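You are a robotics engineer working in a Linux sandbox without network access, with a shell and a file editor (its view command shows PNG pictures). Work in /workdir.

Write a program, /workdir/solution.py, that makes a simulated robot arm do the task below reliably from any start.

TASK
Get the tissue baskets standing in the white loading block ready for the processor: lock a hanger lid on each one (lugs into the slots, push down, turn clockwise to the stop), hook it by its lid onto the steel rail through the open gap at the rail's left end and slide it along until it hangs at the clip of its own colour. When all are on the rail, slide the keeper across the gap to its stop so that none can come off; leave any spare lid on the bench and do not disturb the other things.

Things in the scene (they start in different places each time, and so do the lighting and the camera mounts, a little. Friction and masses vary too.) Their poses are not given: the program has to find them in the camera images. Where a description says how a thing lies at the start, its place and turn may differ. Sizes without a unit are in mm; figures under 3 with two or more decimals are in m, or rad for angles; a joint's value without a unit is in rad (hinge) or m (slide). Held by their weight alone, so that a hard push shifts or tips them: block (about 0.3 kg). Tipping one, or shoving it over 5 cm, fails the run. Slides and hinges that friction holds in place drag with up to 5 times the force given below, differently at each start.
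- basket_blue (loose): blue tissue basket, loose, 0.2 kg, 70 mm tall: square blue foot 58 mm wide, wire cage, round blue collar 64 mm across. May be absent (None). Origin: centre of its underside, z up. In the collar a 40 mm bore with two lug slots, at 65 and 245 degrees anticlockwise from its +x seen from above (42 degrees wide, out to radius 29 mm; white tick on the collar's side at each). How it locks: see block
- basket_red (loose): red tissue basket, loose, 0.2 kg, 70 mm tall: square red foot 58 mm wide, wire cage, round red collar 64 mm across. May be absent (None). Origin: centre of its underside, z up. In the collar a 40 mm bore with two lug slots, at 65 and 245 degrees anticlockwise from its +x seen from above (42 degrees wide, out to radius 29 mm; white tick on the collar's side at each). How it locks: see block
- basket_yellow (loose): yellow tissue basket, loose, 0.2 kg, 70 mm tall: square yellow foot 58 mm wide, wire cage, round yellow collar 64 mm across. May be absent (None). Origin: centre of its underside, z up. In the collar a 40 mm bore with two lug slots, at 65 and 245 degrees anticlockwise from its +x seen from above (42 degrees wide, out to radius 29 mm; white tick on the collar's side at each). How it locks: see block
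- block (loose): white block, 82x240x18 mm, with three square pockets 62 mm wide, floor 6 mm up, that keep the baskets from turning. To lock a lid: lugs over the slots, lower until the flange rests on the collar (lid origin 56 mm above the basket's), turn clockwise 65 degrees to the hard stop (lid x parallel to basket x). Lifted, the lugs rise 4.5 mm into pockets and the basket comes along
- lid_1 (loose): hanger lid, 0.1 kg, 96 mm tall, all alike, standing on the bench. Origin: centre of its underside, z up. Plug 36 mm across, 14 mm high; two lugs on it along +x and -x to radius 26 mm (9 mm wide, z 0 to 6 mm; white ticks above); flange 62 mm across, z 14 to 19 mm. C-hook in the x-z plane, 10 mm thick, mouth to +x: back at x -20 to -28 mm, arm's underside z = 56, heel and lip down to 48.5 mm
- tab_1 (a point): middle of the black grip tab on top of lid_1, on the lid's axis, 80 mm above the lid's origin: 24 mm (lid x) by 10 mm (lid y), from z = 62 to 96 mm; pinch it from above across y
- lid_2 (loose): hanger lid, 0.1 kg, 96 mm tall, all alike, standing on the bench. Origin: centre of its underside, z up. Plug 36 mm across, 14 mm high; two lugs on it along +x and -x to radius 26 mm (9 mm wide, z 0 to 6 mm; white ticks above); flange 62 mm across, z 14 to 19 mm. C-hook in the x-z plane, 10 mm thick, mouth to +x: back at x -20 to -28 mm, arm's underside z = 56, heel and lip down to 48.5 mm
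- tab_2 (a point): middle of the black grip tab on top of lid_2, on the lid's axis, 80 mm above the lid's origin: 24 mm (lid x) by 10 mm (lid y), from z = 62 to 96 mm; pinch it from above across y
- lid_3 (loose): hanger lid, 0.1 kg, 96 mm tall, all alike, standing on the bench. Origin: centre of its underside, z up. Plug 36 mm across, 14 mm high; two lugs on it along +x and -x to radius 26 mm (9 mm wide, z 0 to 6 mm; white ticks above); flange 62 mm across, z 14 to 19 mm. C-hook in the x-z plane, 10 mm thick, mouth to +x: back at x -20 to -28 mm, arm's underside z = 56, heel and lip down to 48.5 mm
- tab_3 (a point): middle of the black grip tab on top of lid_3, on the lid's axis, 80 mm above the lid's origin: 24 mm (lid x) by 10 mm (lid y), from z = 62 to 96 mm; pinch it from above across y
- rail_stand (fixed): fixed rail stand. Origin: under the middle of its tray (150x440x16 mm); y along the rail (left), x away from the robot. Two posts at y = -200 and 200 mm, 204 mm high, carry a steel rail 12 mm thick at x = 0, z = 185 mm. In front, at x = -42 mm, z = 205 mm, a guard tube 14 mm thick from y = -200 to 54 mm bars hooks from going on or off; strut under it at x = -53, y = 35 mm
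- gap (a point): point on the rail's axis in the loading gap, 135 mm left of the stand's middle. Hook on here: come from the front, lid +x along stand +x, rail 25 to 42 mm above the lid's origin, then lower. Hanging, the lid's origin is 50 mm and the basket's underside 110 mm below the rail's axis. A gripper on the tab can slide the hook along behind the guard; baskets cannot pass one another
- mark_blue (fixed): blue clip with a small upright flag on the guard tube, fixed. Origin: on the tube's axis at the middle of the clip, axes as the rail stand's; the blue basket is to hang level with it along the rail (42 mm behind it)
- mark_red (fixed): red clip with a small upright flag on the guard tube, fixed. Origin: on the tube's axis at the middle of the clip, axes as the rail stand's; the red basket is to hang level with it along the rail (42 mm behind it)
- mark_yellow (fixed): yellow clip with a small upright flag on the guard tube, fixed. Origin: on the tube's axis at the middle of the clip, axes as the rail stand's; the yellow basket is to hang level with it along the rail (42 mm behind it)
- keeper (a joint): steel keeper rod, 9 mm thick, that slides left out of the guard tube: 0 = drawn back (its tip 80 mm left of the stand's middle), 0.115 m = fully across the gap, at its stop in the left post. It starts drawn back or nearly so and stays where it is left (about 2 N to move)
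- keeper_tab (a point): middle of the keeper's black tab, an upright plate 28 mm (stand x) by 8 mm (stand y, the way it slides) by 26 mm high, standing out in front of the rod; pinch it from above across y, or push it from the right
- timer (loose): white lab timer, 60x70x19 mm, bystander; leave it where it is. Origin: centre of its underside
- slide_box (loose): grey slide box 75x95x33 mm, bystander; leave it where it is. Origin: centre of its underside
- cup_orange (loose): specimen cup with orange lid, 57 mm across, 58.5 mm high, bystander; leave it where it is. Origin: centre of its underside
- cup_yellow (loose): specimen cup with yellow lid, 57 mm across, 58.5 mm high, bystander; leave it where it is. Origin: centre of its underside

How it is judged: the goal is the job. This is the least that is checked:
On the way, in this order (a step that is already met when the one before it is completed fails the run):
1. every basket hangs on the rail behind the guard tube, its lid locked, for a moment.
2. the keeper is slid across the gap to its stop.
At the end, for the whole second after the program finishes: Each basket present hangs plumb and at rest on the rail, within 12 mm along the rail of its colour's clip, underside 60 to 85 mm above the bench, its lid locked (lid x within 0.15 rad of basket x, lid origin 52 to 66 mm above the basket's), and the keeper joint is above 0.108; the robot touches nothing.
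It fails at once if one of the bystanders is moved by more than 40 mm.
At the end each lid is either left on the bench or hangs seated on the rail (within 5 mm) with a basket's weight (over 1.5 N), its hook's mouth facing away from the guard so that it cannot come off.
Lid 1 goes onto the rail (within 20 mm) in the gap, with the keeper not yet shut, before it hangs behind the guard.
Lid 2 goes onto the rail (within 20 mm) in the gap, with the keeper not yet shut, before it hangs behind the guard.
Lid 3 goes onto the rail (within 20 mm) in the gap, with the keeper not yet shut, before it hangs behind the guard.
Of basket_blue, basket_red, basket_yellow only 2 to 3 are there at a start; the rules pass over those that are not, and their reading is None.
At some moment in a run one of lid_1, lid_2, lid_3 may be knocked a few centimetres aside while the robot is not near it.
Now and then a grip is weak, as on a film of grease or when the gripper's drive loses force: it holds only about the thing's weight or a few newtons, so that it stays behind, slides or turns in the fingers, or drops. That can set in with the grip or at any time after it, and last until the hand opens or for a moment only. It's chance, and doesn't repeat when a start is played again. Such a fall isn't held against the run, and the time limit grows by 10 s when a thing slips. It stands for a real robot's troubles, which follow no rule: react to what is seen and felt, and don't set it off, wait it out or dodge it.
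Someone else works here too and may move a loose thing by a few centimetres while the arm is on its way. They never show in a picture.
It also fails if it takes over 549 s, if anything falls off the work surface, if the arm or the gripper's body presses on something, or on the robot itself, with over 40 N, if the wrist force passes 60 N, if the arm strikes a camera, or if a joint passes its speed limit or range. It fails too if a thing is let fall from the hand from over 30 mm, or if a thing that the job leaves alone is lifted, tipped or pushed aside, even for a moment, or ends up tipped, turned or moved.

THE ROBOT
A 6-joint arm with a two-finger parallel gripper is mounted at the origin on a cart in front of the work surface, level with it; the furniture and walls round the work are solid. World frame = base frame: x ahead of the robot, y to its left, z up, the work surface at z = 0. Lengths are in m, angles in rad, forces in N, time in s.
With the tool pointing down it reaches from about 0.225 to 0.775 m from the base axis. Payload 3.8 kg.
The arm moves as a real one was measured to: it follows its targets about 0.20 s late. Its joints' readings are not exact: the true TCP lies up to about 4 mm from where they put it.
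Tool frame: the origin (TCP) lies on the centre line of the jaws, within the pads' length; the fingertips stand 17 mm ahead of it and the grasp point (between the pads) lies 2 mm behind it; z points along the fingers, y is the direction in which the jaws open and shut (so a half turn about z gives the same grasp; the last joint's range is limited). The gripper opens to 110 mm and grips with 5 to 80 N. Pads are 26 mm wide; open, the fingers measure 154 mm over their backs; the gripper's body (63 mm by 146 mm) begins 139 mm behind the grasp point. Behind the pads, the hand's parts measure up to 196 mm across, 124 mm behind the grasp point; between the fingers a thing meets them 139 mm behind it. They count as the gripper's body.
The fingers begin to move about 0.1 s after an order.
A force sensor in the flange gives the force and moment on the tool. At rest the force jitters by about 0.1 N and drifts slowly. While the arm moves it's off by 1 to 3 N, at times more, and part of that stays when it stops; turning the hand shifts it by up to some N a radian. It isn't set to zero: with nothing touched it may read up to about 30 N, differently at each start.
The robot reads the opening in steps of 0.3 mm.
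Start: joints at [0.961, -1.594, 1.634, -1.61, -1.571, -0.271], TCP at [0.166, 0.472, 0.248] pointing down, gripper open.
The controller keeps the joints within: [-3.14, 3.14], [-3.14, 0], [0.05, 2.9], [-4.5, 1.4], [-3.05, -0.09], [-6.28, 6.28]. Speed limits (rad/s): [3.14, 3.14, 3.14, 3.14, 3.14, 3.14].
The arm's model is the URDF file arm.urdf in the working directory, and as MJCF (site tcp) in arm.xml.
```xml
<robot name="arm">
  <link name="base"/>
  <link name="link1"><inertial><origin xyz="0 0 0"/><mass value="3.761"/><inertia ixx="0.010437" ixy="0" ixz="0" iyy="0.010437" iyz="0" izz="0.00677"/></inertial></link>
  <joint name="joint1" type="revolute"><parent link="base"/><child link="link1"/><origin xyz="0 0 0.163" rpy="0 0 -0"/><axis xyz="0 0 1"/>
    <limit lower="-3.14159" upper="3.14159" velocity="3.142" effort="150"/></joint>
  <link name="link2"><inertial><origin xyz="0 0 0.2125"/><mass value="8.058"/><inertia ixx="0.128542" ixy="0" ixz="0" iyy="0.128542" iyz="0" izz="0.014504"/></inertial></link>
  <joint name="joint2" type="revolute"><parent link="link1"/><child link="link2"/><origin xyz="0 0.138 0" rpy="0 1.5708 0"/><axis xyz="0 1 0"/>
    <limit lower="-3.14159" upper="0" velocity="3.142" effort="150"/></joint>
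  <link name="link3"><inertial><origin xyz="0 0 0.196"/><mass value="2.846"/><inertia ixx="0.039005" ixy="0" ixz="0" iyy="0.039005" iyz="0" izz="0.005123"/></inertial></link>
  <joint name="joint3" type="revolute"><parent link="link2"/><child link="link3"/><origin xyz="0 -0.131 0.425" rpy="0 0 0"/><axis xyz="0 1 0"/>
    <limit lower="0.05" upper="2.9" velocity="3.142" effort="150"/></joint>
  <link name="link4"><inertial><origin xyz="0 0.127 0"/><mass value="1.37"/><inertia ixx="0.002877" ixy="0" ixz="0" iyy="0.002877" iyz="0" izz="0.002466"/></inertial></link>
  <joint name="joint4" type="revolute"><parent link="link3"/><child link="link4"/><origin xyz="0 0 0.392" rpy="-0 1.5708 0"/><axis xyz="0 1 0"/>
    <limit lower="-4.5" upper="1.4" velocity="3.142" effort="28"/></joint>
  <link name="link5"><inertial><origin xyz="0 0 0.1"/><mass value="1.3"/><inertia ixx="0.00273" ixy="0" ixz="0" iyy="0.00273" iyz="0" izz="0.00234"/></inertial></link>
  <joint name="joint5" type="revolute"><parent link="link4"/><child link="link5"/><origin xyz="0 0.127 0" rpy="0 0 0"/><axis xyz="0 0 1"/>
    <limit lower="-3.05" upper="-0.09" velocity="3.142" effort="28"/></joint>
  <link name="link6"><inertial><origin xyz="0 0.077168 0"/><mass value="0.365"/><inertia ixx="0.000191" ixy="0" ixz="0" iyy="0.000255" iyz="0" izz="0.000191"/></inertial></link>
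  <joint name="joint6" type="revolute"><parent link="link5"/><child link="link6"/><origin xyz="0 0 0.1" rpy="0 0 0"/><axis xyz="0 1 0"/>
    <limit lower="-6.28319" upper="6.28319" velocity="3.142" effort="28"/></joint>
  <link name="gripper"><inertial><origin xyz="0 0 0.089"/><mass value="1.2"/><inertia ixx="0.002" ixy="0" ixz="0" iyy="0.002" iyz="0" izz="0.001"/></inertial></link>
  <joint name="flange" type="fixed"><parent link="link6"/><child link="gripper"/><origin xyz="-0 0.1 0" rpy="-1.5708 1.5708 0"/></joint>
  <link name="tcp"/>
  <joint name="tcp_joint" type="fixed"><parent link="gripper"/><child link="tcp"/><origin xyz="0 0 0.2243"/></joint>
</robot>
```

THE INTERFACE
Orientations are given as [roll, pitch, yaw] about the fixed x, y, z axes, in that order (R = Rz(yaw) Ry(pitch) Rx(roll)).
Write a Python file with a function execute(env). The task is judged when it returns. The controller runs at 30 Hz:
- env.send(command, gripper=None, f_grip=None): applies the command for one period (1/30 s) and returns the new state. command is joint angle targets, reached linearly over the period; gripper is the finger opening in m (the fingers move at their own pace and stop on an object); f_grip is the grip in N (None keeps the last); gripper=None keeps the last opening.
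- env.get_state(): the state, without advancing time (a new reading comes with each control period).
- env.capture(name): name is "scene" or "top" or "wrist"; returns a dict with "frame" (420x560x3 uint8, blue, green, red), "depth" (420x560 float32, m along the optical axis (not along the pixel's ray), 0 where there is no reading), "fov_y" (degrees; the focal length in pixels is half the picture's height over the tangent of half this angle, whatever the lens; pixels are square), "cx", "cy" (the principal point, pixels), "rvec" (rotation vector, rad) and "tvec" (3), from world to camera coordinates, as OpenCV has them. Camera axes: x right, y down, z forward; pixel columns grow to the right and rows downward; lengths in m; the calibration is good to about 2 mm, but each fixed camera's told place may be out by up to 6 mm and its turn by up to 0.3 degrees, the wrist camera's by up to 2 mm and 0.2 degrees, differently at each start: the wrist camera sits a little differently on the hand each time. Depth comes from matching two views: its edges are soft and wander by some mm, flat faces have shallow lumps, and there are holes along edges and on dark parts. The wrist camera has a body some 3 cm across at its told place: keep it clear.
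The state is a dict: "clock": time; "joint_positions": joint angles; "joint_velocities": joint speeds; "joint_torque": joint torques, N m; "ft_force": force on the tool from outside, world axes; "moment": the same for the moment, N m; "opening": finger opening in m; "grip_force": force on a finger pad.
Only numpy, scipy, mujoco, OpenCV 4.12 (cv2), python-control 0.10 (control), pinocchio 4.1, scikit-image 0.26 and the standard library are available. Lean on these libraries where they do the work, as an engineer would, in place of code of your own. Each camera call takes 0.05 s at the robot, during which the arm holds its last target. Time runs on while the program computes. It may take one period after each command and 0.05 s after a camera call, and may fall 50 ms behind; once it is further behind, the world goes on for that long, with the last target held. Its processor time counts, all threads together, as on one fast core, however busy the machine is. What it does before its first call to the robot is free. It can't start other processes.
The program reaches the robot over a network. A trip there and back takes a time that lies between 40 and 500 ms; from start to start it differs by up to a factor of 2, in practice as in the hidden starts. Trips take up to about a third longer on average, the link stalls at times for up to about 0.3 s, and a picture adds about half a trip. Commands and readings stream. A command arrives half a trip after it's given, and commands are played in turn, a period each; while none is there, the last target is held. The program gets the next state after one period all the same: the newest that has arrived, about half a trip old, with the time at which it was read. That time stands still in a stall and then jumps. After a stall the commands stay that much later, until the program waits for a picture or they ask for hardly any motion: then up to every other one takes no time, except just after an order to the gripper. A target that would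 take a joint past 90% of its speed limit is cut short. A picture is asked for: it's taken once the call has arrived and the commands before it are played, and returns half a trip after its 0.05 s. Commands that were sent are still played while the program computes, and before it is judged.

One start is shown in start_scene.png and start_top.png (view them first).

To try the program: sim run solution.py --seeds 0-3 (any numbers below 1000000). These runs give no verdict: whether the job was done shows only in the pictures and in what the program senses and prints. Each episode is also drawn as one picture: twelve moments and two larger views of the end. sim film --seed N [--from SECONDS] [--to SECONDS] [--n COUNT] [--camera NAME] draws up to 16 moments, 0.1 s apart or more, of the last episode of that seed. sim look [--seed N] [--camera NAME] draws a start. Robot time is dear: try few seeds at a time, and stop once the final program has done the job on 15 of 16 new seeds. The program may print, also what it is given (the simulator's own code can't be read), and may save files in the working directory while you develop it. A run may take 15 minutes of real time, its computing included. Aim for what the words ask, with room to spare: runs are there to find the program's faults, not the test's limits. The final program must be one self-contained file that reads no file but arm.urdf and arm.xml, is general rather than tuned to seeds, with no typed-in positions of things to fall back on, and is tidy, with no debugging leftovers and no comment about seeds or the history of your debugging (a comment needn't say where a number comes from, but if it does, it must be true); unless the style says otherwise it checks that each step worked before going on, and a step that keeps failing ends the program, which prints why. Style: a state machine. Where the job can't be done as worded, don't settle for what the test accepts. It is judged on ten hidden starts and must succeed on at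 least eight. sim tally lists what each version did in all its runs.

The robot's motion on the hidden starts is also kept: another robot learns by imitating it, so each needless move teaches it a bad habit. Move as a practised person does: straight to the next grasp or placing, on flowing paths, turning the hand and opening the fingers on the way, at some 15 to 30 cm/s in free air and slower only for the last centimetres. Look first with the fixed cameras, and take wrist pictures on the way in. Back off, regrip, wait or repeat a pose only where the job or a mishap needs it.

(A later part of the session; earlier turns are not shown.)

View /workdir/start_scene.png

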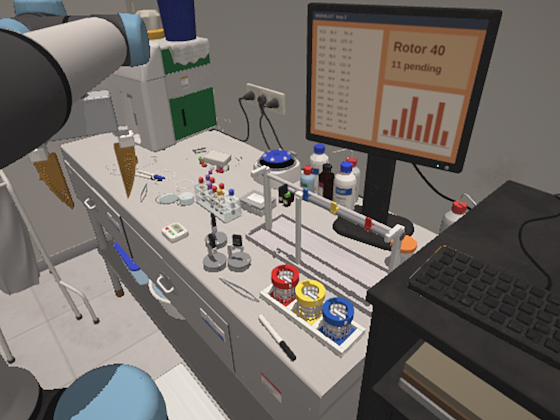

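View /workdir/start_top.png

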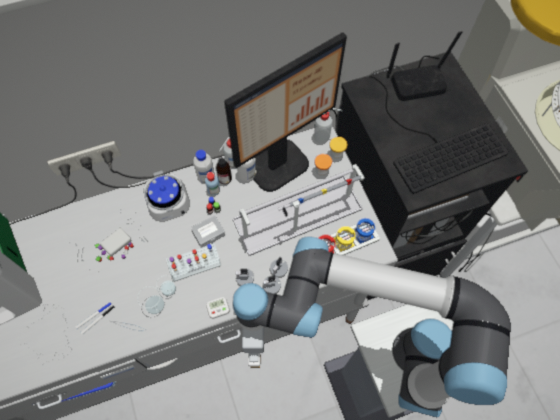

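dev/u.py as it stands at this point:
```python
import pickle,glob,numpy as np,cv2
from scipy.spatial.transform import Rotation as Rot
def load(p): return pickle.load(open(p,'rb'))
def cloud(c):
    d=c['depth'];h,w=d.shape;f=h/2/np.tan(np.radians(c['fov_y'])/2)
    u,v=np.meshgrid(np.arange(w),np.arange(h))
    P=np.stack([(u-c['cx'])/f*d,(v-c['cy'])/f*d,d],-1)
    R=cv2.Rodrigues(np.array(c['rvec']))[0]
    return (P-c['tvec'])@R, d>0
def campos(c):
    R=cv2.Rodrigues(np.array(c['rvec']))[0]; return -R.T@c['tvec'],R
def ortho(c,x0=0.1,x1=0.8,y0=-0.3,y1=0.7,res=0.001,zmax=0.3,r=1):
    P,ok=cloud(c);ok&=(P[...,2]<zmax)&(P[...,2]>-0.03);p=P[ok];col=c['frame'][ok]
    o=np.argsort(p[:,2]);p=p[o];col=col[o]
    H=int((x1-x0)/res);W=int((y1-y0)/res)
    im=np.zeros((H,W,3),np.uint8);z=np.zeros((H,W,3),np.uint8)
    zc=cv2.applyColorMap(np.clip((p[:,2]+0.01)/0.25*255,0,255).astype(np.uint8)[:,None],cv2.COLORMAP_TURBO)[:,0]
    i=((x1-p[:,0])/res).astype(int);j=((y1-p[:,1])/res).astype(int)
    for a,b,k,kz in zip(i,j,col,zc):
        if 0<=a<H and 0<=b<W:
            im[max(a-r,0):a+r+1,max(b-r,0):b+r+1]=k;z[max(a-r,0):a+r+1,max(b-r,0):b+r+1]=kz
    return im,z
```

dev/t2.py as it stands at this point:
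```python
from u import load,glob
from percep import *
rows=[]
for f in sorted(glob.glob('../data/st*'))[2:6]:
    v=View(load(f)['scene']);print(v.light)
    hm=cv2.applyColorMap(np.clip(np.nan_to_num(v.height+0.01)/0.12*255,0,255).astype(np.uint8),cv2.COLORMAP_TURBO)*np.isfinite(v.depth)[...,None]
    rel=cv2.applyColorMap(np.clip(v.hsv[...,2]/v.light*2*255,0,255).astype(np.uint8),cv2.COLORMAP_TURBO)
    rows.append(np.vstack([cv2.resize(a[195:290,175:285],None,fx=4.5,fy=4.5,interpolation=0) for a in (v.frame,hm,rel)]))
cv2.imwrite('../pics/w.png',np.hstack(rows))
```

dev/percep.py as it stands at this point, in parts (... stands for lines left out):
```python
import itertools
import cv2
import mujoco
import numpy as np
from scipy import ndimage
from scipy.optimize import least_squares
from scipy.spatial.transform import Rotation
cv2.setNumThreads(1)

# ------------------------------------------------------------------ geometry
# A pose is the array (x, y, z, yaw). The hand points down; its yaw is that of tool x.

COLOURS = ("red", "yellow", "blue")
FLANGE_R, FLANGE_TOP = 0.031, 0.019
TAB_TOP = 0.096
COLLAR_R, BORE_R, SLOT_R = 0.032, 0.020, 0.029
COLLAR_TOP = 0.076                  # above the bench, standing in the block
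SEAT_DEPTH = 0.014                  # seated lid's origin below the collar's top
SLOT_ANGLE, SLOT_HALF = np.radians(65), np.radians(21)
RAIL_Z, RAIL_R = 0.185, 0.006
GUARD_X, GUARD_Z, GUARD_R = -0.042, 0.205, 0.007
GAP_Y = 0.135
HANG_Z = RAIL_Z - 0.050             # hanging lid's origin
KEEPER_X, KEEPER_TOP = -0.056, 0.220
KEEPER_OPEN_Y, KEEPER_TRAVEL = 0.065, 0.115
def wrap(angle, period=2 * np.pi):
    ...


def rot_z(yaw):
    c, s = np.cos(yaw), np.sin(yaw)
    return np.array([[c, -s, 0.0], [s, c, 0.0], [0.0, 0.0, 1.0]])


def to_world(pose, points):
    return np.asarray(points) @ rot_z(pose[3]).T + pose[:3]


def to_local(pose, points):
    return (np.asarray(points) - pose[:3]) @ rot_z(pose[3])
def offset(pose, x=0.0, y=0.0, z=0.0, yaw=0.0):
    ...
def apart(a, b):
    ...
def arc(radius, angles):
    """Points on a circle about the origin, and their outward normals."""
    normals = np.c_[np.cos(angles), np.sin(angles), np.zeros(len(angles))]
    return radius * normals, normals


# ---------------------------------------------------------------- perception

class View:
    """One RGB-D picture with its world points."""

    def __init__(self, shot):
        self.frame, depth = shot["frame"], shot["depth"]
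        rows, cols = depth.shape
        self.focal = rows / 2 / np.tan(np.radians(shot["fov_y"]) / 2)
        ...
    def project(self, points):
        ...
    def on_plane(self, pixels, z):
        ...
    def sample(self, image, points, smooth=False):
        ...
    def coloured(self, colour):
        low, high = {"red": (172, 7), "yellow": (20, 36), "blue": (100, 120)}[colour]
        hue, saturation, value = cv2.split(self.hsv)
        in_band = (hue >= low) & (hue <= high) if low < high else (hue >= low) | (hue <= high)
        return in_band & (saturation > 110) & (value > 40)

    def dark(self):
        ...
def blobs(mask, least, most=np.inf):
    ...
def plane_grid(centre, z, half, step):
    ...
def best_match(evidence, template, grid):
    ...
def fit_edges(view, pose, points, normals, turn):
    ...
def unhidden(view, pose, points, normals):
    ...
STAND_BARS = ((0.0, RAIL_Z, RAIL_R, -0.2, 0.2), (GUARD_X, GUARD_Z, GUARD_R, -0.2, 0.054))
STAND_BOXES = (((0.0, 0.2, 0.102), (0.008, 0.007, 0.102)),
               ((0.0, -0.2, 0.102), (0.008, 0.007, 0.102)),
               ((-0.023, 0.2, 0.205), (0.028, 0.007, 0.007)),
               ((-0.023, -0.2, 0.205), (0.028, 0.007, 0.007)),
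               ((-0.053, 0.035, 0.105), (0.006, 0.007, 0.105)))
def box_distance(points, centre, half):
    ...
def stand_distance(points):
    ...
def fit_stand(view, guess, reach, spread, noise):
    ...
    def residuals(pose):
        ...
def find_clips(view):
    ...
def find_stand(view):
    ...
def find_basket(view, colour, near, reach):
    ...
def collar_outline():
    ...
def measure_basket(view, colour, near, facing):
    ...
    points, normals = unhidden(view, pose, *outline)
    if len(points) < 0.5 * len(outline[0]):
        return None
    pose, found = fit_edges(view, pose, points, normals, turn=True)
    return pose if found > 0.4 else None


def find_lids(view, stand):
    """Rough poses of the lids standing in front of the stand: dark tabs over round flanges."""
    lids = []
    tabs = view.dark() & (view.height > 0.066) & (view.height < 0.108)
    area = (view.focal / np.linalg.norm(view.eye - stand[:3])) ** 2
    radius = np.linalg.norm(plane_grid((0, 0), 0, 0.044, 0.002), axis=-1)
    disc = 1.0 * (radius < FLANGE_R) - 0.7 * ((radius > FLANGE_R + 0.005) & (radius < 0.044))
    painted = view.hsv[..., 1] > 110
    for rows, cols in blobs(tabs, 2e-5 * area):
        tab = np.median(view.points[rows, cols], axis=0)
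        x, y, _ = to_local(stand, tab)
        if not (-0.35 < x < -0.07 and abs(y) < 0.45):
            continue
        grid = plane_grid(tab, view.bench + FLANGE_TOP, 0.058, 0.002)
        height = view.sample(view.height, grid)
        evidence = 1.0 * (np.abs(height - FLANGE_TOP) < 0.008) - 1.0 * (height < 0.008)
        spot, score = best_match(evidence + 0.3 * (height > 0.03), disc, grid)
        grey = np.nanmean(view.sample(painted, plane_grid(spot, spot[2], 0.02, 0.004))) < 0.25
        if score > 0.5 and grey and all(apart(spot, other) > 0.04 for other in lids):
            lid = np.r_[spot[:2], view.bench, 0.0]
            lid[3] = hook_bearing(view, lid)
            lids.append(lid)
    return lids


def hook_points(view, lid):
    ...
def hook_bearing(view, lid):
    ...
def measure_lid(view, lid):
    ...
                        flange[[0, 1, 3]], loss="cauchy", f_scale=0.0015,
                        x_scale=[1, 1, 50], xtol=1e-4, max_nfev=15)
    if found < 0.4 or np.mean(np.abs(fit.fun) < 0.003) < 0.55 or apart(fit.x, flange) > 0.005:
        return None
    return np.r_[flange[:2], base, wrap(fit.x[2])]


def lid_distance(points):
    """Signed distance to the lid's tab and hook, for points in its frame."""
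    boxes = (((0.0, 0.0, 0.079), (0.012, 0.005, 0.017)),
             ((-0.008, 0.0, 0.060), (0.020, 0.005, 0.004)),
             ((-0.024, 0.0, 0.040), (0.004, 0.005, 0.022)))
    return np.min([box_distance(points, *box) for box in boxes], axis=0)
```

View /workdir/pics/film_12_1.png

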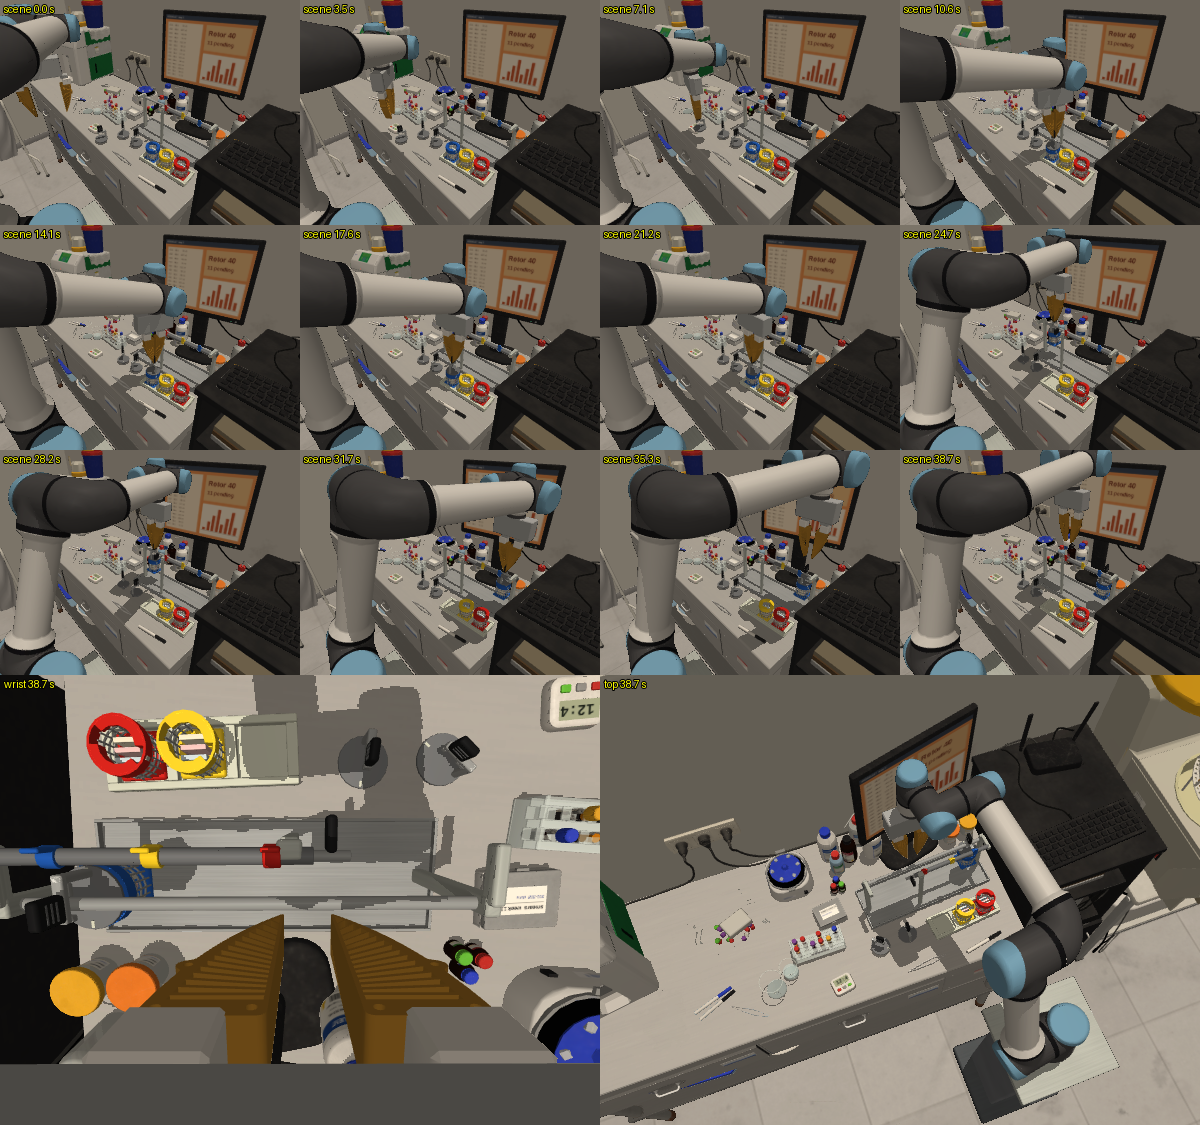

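```bash
cd /workdir/dev; cat > sh.py <<'E'
import sys
from u import *
d=load('../'+sys.argv[1]);idx=[int(x) for x in sys.argv[2].split(',')] if len(sys.argv)>2 and sys.argv[2]!='all' else range(len(d['caps']))
crop=len(sys.argv)>3
ims=[]
for i in idx:
    n,k,c,s=d['caps'][i];im=c['frame'].copy()
    if crop:
        P,ok=cloud(c);z=campos(c)[0][2]-P[...,2]
        hm=cv2.applyColorMap(np.clip((0.36-z)/0.16*255,0,255).astype(np.uint8),cv2.COLORMAP_TURBO)*ok[...,None]
        im=np.vstack([cv2.resize(a[100:290,205:365],None,fx=3,fy=3,interpolation=cv2.INTER_CUBIC) for a in (im,hm)])
    cv2.putText(im,'%d %s %.1f'%(i,n,s['clock']),(5,18),0,.6,(0,255,0),2);ims.append(im)
w=4 if crop or len(ims)>9 else 3
while len(ims)%w: ims.append(ims[0]*0)
cv2.imwrite('../pics/w.png',np.vstack([np.hstack(ims[i:i+w]) for i in range(0,len(ims),w)]))
E
python sh.py data/run_20575_1340.pkl 2,4,5,6 c; cp ../pics/w.png ../pics/w2.png; python sh.py data/run_20583_1343.pkl
```

View /workdir/pics/w2.png

View /workdir/pics/w.png

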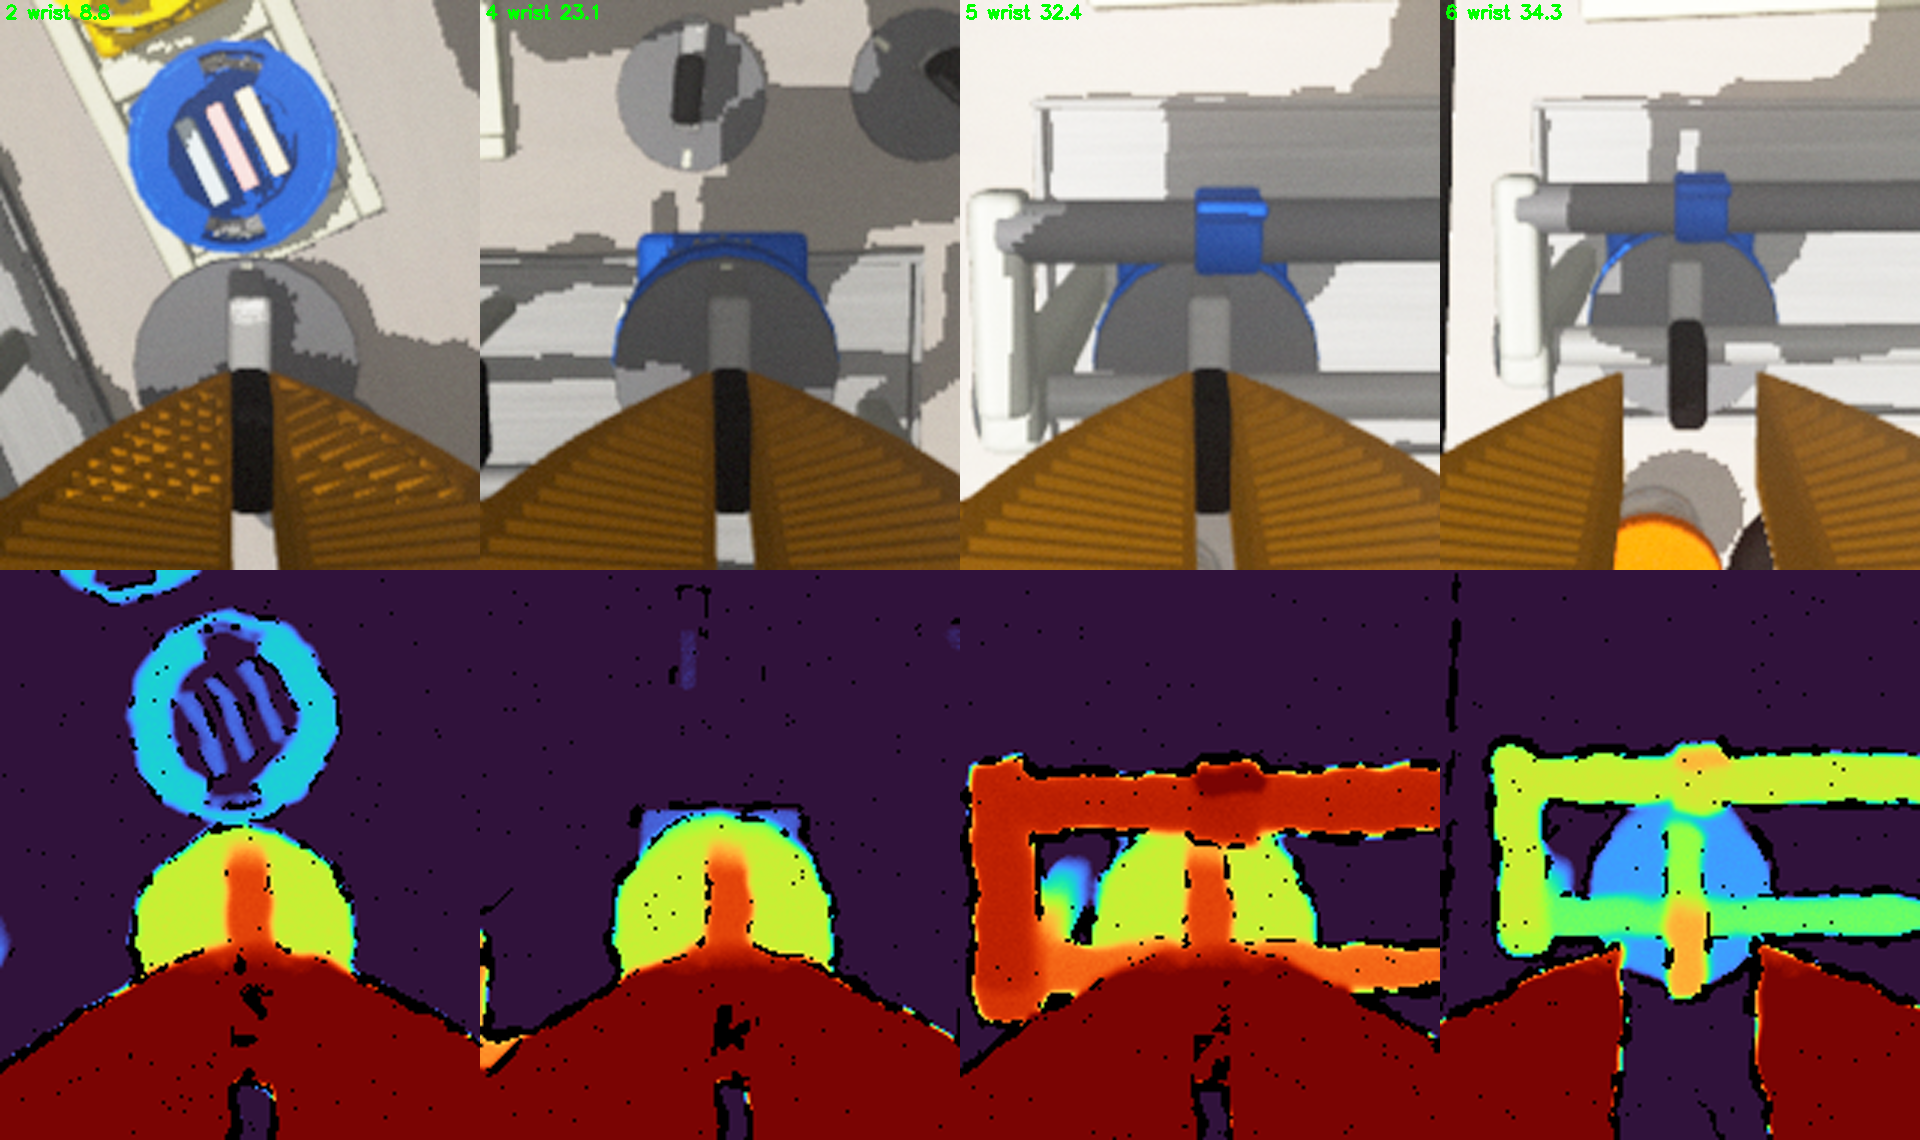

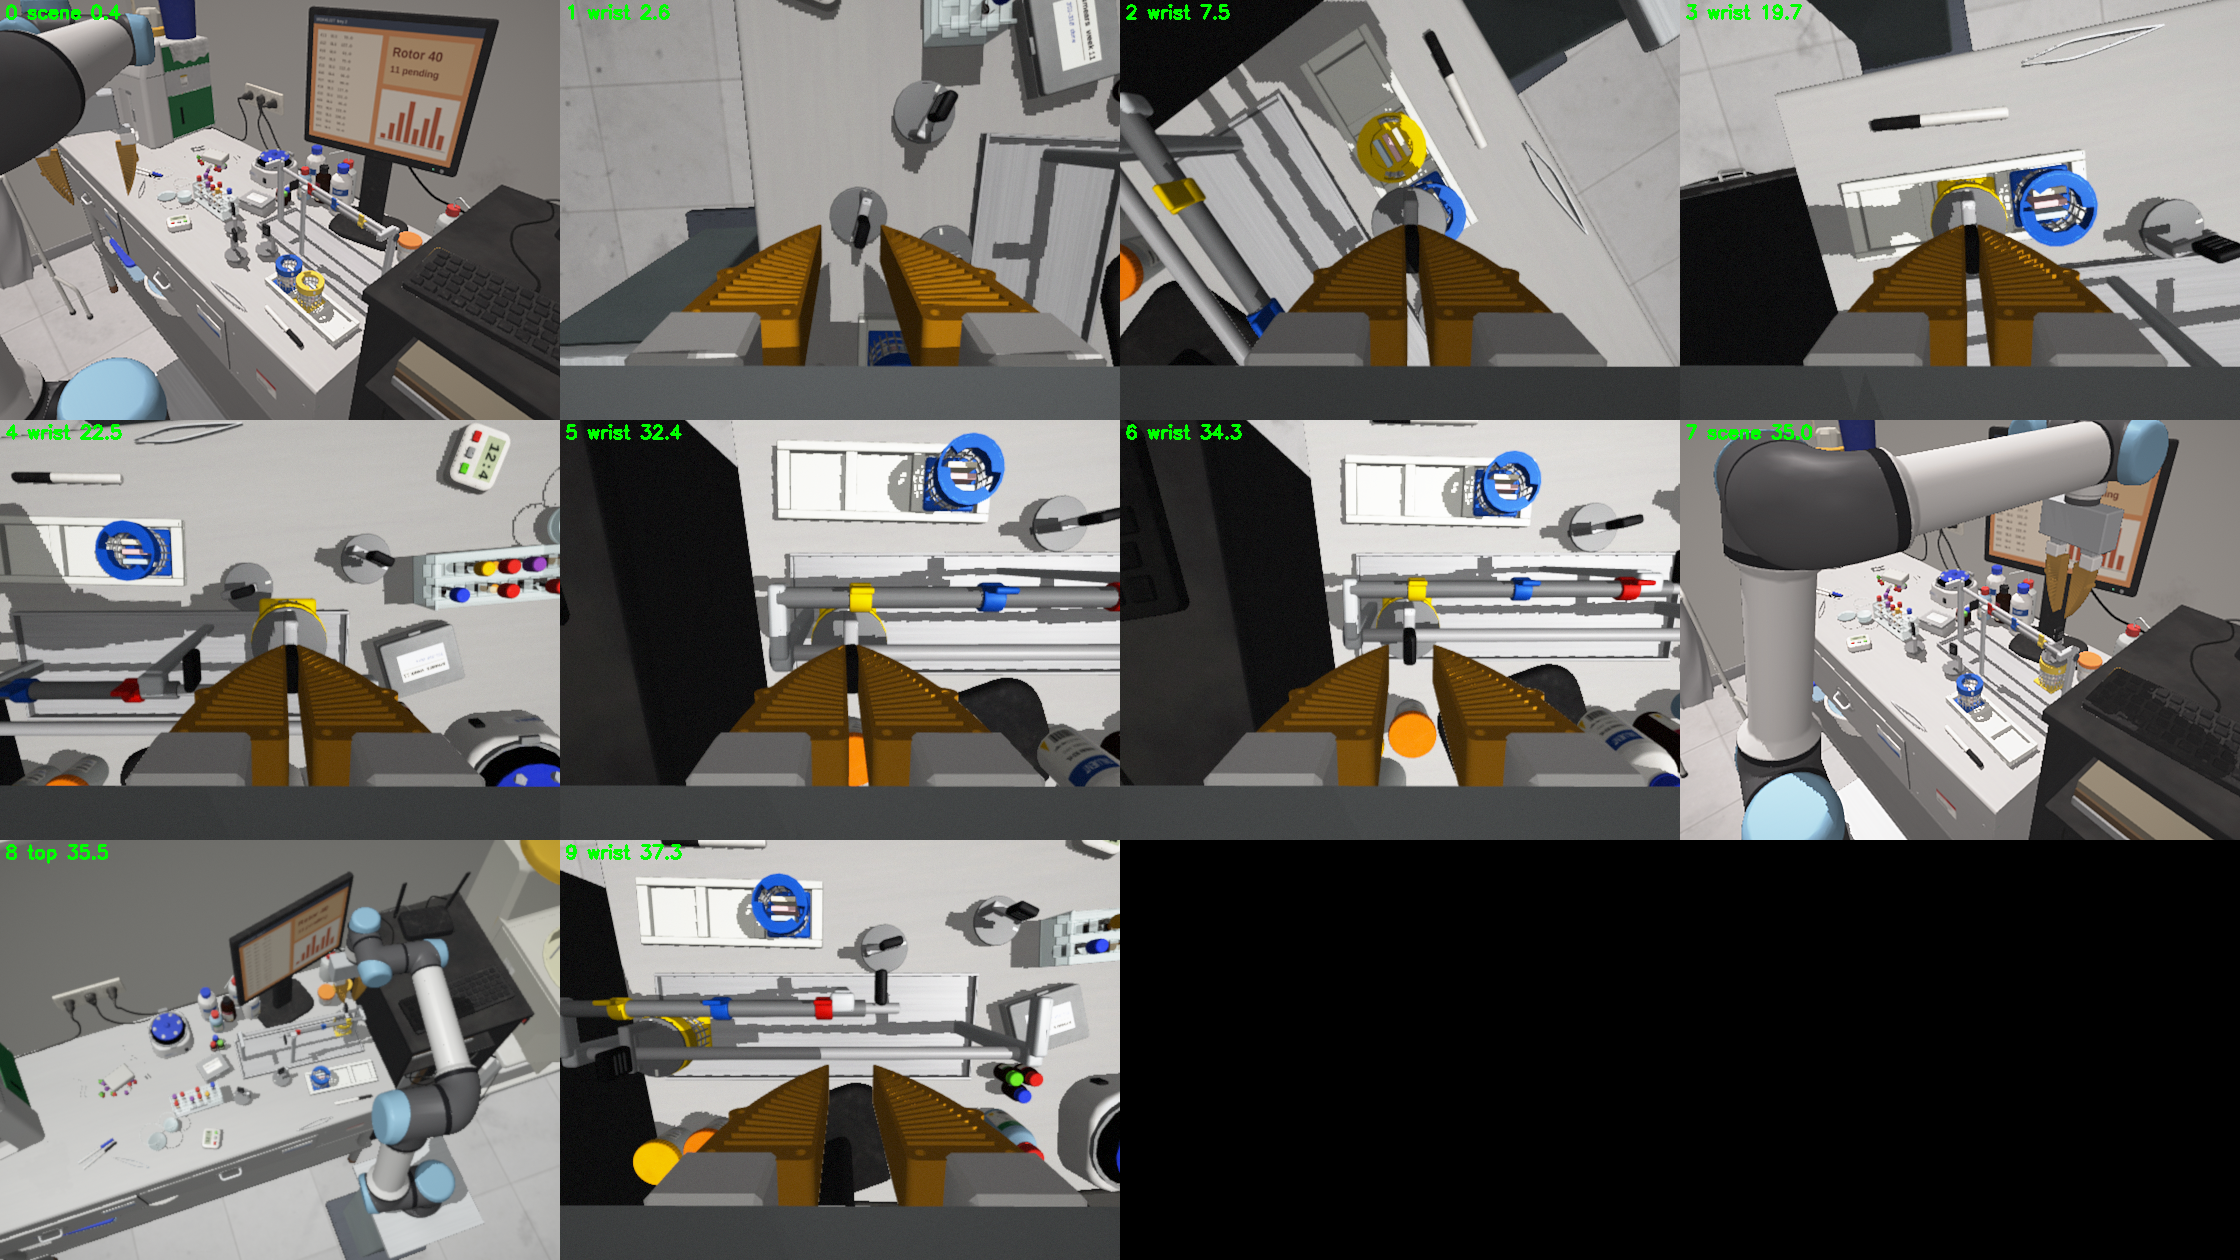

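```bash
cd /workdir/dev; python - <<'E'
s=open('percep.py').read()
s='''"""Lock hanger lids on the tissue baskets, hang each at its clip on the rail and shut the keeper.

The scene camera gives the layout, and a wrist picture on the way in to each contact gives the
exact poses. `Job` is the state machine: each state checks its result and returns the next one.
"""
'''+s
s=s.replace("SEAT_DEPTH = 0.014 ","FOOT_DROP = 0.056                   # top of a lifted basket's foot below its lid's origin\nSEAT_DEPTH = 0.014 ")
s=s.replace('''def to_world(''','''def rot_y(tilt):
    c, s = np.cos(tilt), np.sin(tilt)
    return np.array([[c, 0.0, s], [0.0, 1.0, 0.0], [-s, 0.0, c]])


def to_world(''',1)
s=s.replace('''low, high = {"red": (172, 7), "yellow": (20, 36), "blue": (100, 120)}[colour]''','''low, high = HUES[colour]''')
s=s.replace('''class View:''','''HUES = {"red": (172, 7), "yellow": (21, 36), "blue": (100, 120), "finger": (9, 21)}


class View:''')
a=s.index('def find_lids');b=s.index('def lid_distance')
s=s[:a]+'''def find_lids(view, stand, level=0.0):
    """Rough poses of the upright lids at `level` above the bench: dark tabs over grey flanges."""
    lids = []
    height = view.height - level
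    tabs = view.dark() & (height > 0.066) & (height < 0.108)
    painted = view.hsv[..., 1] > 110
    area = (view.focal / np.linalg.norm(view.eye - stand[:3])) ** 2
    radius = np.linalg.norm(plane_grid((0, 0), 0, 0.044, 0.002), axis=-1)
    disc = 1.0 * (radius < FLANGE_R) - 0.7 * ((radius > FLANGE_R + 0.005) & (radius < 0.044))
    for rows, cols in blobs(tabs, 2e-5 * area):
        tab = np.median(view.points[rows, cols], axis=0)
        x, y, _ = to_local(stand, tab)
        if not (-0.35 < x < 0.03 and -0.26 < y < 0.45):
            continue
        grid = plane_grid(tab, view.bench + level + FLANGE_TOP, 0.058, 0.002)
        rise = view.sample(height, grid) - FLANGE_TOP
        evidence = 1.0 * (np.abs(rise) < 0.008) - 1.0 * (rise < -0.011) + 0.3 * (rise > 0.011)
        spot, score = best_match(evidence, disc, grid)
        grey = np.mean(view.sample(painted, plane_grid(spot, spot[2], 0.02, 0.004)) == 0) > 0.7
        if score > 0.5 and grey and all(apart(spot, other) > 0.04 for other in lids):
            lid = np.r_[spot[:2], view.bench + level, 0.0]
            lid[3] = hook_bearing(view, lid)
            lids.append(lid)
    return lids


def points_about(view, pose, radius, low, high, most):
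    """At most `most` depth points in an upright cylinder about a pose, the fingers left out."""
    rise = view.points[..., 2] - pose[2]
    points = view.points[(rise > low) & (rise < high) & ~view.coloured("finger")]
    points = points[np.linalg.norm(points[:, :2] - pose[:2], axis=1) < radius]
    return points[::len(points) // most + 1].astype(float)


def hook_bearing(view, lid):
    """The lid's yaw, roughly."""
    points = points_about(view, lid, 0.034, 0.04, 0.105, 200) - lid[:3]
    turns = np.radians(np.arange(-180, 180, 8))
    distances = hook_distance(np.array([points @ rot_z(yaw) for yaw in turns]))
    return turns[np.minimum(np.abs(distances), 0.012).sum(1).argmin()]


def fit_flange(view, flange):
    """Refine the centre of a flange's top on its outline; None if too little of that is seen."""
    outline = unhidden(view, flange, *arc(FLANGE_R, np.radians(np.arange(0, 360, 3))))
    if len(outline[0]) < 35:
        return None
    flange, found = fit_edges(view, flange, *outline, turn=False)
    return flange if found > 0.35 else None


def measure_lid(view, lid):
    """Exact pose of a roughly known upright lid from a wrist picture, or None."""
    points = points_about(view, lid, 0.034, 0.04, 0.108, 300)
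    face = points_about(view, lid, 0.027, FLANGE_TOP - 0.009, FLANGE_TOP + 0.009, 300)
    if len(points) < 80 or len(face) < 80:
        return None
    flange = np.r_[lid[:2], np.median(face[:, 2]), lid[3]]
    base = flange[2] - FLANGE_TOP
    fit = least_squares(lambda p: hook_distance(to_local(np.r_[p[:2], base, p[2]], points)),
                        flange[[0, 1, 3]], loss="cauchy", f_scale=0.0015,
                        x_scale=[1, 1, 50], xtol=1e-4, max_nfev=15)
    if np.mean(np.abs(fit.fun) < 0.003) < 0.55 or apart(fit.x, flange) > 0.008:
        return None
    flange[:2] = (flange[:2] + fit.x[:2]) / 2
    refined = fit_flange(view, flange)
    return np.r_[(flange if refined is None else refined)[:2], base, wrap(fit.x[2])]


def measure_held_lid(view, expected):
    """Pose and tilt (about the jaws' axis) of the lid in the fingers, or None if it is not there."""
    points = to_local(expected, points_about(view, expected, 0.05, -0.01, 0.068, 400))
    if len(points) < 150:
        return None
    pinch = np.array([0.0, 0.0, 0.08])

    def residuals(p):
        return lid_distance((points - pinch - p[:3]) @ rot_y(p[3]) + pinch)

    starts = [np.array([0.0, 0.0, z, tilt]) for z in np.arange(-0.024, 0.013, 0.004)
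              for tilt in np.arange(-0.36, 0.37, 0.12)]
    start = min(starts, key=lambda p: np.minimum(np.abs(residuals(p)), 0.006).sum())
    fit = least_squares(residuals, start, loss="cauchy", f_scale=0.001,
                        x_scale=[1, 1, 1, 20], xtol=1e-4, max_nfev=20)
    if np.mean(np.abs(fit.fun) < 0.002) < 0.55:
        return None
    tilt = fit.x[3]
    flange = offset(expected, *(pinch + fit.x[:3] + rot_y(tilt) @ ([0, 0, FLANGE_TOP] - pinch)))
    if abs(tilt) < 0.04:
        tilt = 0.0
        flange[2] = np.median(points_about(view, flange, 0.027, -0.004, 0.004, 400)[:, 2])
    refined = fit_flange(view, flange)
    return offset(flange if refined is None else refined, *(rot_y(tilt) @ [0, 0, -FLANGE_TOP])), tilt


def foot_turn(view, colour, lid):
    """Yaw of the basket under a held lid relative to that lid, or None if there is no basket."""
    rows, cols = np.nonzero(view.coloured(colour) & (np.abs(view.points[..., 2] - lid[2] + 0.03) < 0.045))
    points = to_local(lid, view.on_plane(np.c_[cols, rows], lid[2] - FOOT_DROP))
    points = points[(points[:, 0] < -0.016) & (np.linalg.norm(points, axis=1) < np.hypot(0.046, FOOT_DROP))]
    if len(points) < 40:
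        return None

    def girth(yaw):
        x, y, _ = (points @ rot_z(yaw)).T
        return np.ptp(y) - 2 * x.min()

    return min(np.arange(-0.7, 0.7, 0.01), key=girth)


def clip_place(view, stand, colour):
    """The clip's place along the stand, or None unless it is in plain view."""
    along = np.arange(-0.19, 0.06, 0.0005)
    line = to_world(stand, np.c_[np.full_like(along, GUARD_X - 0.007), along,
                                 np.full_like(along, GUARD_Z + 0.003)])
    seen = view.sample(view.coloured(colour), line, smooth=True) > 0.5
    seen &= ~(view.sample(view.height, line) < 0.17)
    if not 0.011 < seen.sum() * 0.0005 < 0.022 or np.ptp(along[seen]) > 0.024:
        return None
    return along[seen].mean()


def hanging_place(view, stand, near):
    """Place along the stand of the hook that hangs seated within 4 cm of `near`, or None."""
    points = to_local(stand, points_about(view, offset(stand, y=near), 0.05, 0.19, 0.21, 3000))
    arm = points[(np.abs(points[:, 0] + 0.019) < 0.005) & (np.abs(points[:, 1] - near) < 0.04)]
    if len(arm) < 30 or abs(np.median(arm[:, 2]) - HANG_Z - HOOK_TOP) > 0.004:
        return None
    return np.median(arm[:, 1])


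def keeper_place(view, stand):
    """Place of the keeper's tab along the stand, or None."""
    points = to_local(stand, view.points[view.dark() & (view.height > 0.2) & (view.height < 0.23)])
    top = points[(np.abs(points[:, 0] - KEEPER_X + 0.004) < 0.01) & (np.abs(points[:, 1] - 0.125) < 0.07)
                 & (np.abs(points[:, 2] - KEEPER_TOP) < 0.004)]
    return np.median(top[:, 1]) if len(top) > 25 else None


def hook_distance(points):
    """Signed distance to the lid's tab and hook, for points in its frame."""
    boxes = (((0.0, 0.0, 0.079), (0.012, 0.005, 0.017)),
             ((-0.008, 0.0, HOOK_TOP - 0.004), (0.020, 0.005, 0.004)),
             ((-0.024, 0.0, 0.040), (0.004, 0.005, 0.022)))
    return np.min([box_distance(points, *box) for box in boxes], axis=0)


def cylinder_distance(points, radius, low, high):
    across = np.stack([np.hypot(points[..., 0], points[..., 1]), points[..., 2]], -1)
    return box_distance(across, (0.0, (low + high) / 2), (radius, (high - low) / 2))


def lid_distance(points):
    """Signed distance to the whole lid, for points in its frame."""
    return np.min([hook_distance(points), cylinder_distance(points, FLANGE_R, SEAT_DEPTH, FLANGE_TOP),
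                   cylinder_distance(points, 0.018, 0.0, SEAT_DEPTH)], axis=0)
'''
s=s.replace("TAB_TOP = 0.096","HOOK_TOP = 0.063")
open('percep.py','w').write(s)
E
cat > t4.py <<'E'
from u import load,glob
from percep import *
import time,os
exec(open('motion.py').read())
np.set_printoptions(precision=4,suppress=True,linewidth=170)
os.chdir('..')
for f in ('data/run_20575_1340.pkl','data/run_20583_1343.pkl','data/run_20597_1339.pkl'):
    d=load(f);print(f)
    class E:
        def get_state(s):return d['log'][0][3]
    a=Arm(E());V=[View(c[2]) for c in d['caps']]
    st,cl=find_stand(V[0]);print(cl,[clip_place(V[0],st,c) for c in COLOURS])
    st,_=fit_stand(V[4],st,0.015,np.array([.01,.01,.01,.02]),0.0012)
    for i in (2,3,4,5,6,9):
        v=V[i];R=v.rot.T@np.array([[0.0001,0.979,0.2039],[-1,0.0001,-0.0002],[-0.0002,-0.2039,0.979]]).T;p=v.eye-R@[-0.0673,0.0067,-0.2048]
        e=np.r_[p-[0,0,.084],np.arctan2(R[1,0],R[0,0])];t=time.time();m=measure_held_lid(v,e);t=time.time()-t
        print(i,m and (to_local(e,m[0][:3]),m[1]),round(t,3),m and [foot_turn(v,c,m[0]) for c in COLOURS],'clips',[clip_place(v,st,c) for c in COLOURS],'hang',hanging_place(v,st,-.15),'keep',keeper_place(v,st))
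        if m and i==4:
            q=to_local(m[0],points_about(v,m[0],.03,.05,.07,999));print('  hooktop',np.median(q[(abs(q[:,0]+.02)<.004)&(abs(q[:,1])<.003),2]))
E
OMP_NUM_THREADS=1 python t4.py | sed -E 's/np.float64//g;s/array//g;s/(\.[0-9]{4})[0-9]+/\1/g'
```

```text
data/run_20575_1340.pkl
{'red': (0.0214), 'yellow': (-0.0727), 'blue': (-0.1530)} [(0.0195), (-0.0729), (-0.1529)]
2 (([-0.0001, -0.0027,  0.001 ]), 0.0) 0.114 [None, None, (-0.7)] clips [(0.0225), (-0.0689), None] hang None keep None
3 (([-0.    , -0.0019, -0.0003]), 0.0) 0.139 [None, None, (0.0900)] clips [None, None, None] hang None keep None
4 (([-0.0004, -0.002 , -0.0006]), 0.0) 0.189 [None, None, (6.6613e-16)] clips [(0.0190), (-0.0729), None] hang None keep 0.0684
  hooktop 0.0635
5 None 0.103 None clips [None, None, (-0.1502)] hang -0.1554 keep None
6 None 0.172 None clips [None, (-0.0684), (-0.1505)] hang -0.1554 keep None
9 (([-0.0253, -0.0016, -0.0147]), (0.3792)) 0.126 [None, None, None] clips [(0.0205), None, None] hang -0.1508 keep 0.0650
data/run_20583_1343.pkl
{'red': (0.0169), 'yellow': (-0.1533), 'blue': (-0.0680)} [None, (-0.1514), (-0.0674)]
2 (([ 0.0003, -0.0002, -0.0004]), 0.0) 0.158 [None, (-0.7), (0.6900)] clips [None, (-0.1464), None] hang None keep None
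3 (([ 0.0009, -0.0007, -0.0001]), 0.0) 0.136 [None, (0.0900), None] clips [None, None, None] hang None keep None
4 (([ 0.0005, -0.0003, -0.0006]), 0.0) 0.123 [None, (0.0300), None] clips [(0.0175), None, (-0.0662)] hang None keep 0.0665
  hooktop 0.0642
5 None 0.099 None clips [None, (-0.1469), None] hang -0.1538 keep None
6 None 0.152 None clips [None, (-0.1467), (-0.0599)] hang -0.1540 keep None
9 (([-0.0261, -0.0011, -0.0146]), (0.3774)) 0.144 [None, None, None] clips [(0.0190), None, None] hang -0.1503 keep 0.0652
data/run_20597_1339.pkl
{'red': (-0.1505), 'yellow': (0.0070), 'blue': (-0.0661)} [(-0.1489), (0.0112), (-0.0639)]
2 None 0.007 None clips [None, (0.0147), (-0.0589)] hang None keep None
3 (([-0.001 , -0.0012, -0.0033]), 0.0) 0.147 [(0.1300), None, None] clips [None, None, None] hang None keep None
4 (([ 0.0033, -0.0301,  0.0323]), 0.0) 0.141 [None, None, None] clips [None, (0.0110), (-0.0624)] hang None keep 0.0813
  hooktop nan
5 None 0.189 None clips [(-0.1444), (0.0125), None] hang None keep None
6 None 0.152 None clips [(-0.1447), None, (-0.0569)] hang None keep None
9 (([-0.0261, -0.0018, -0.0152]), (0.3558)) 0.133 [None, None, None] clips [None, (0.0110), None] hang None keep 0.0792
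numpy/_core/fromnumeric.py:3860: RuntimeWarning: Mean of empty slice.
  return _methods._mean(a, axis=axis, dtype=dtype,
numpy/_core/_methods.py:144: RuntimeWarning: invalid value encountered in scalar divide
  ret = ret.dtype.type(ret / rcount)
```

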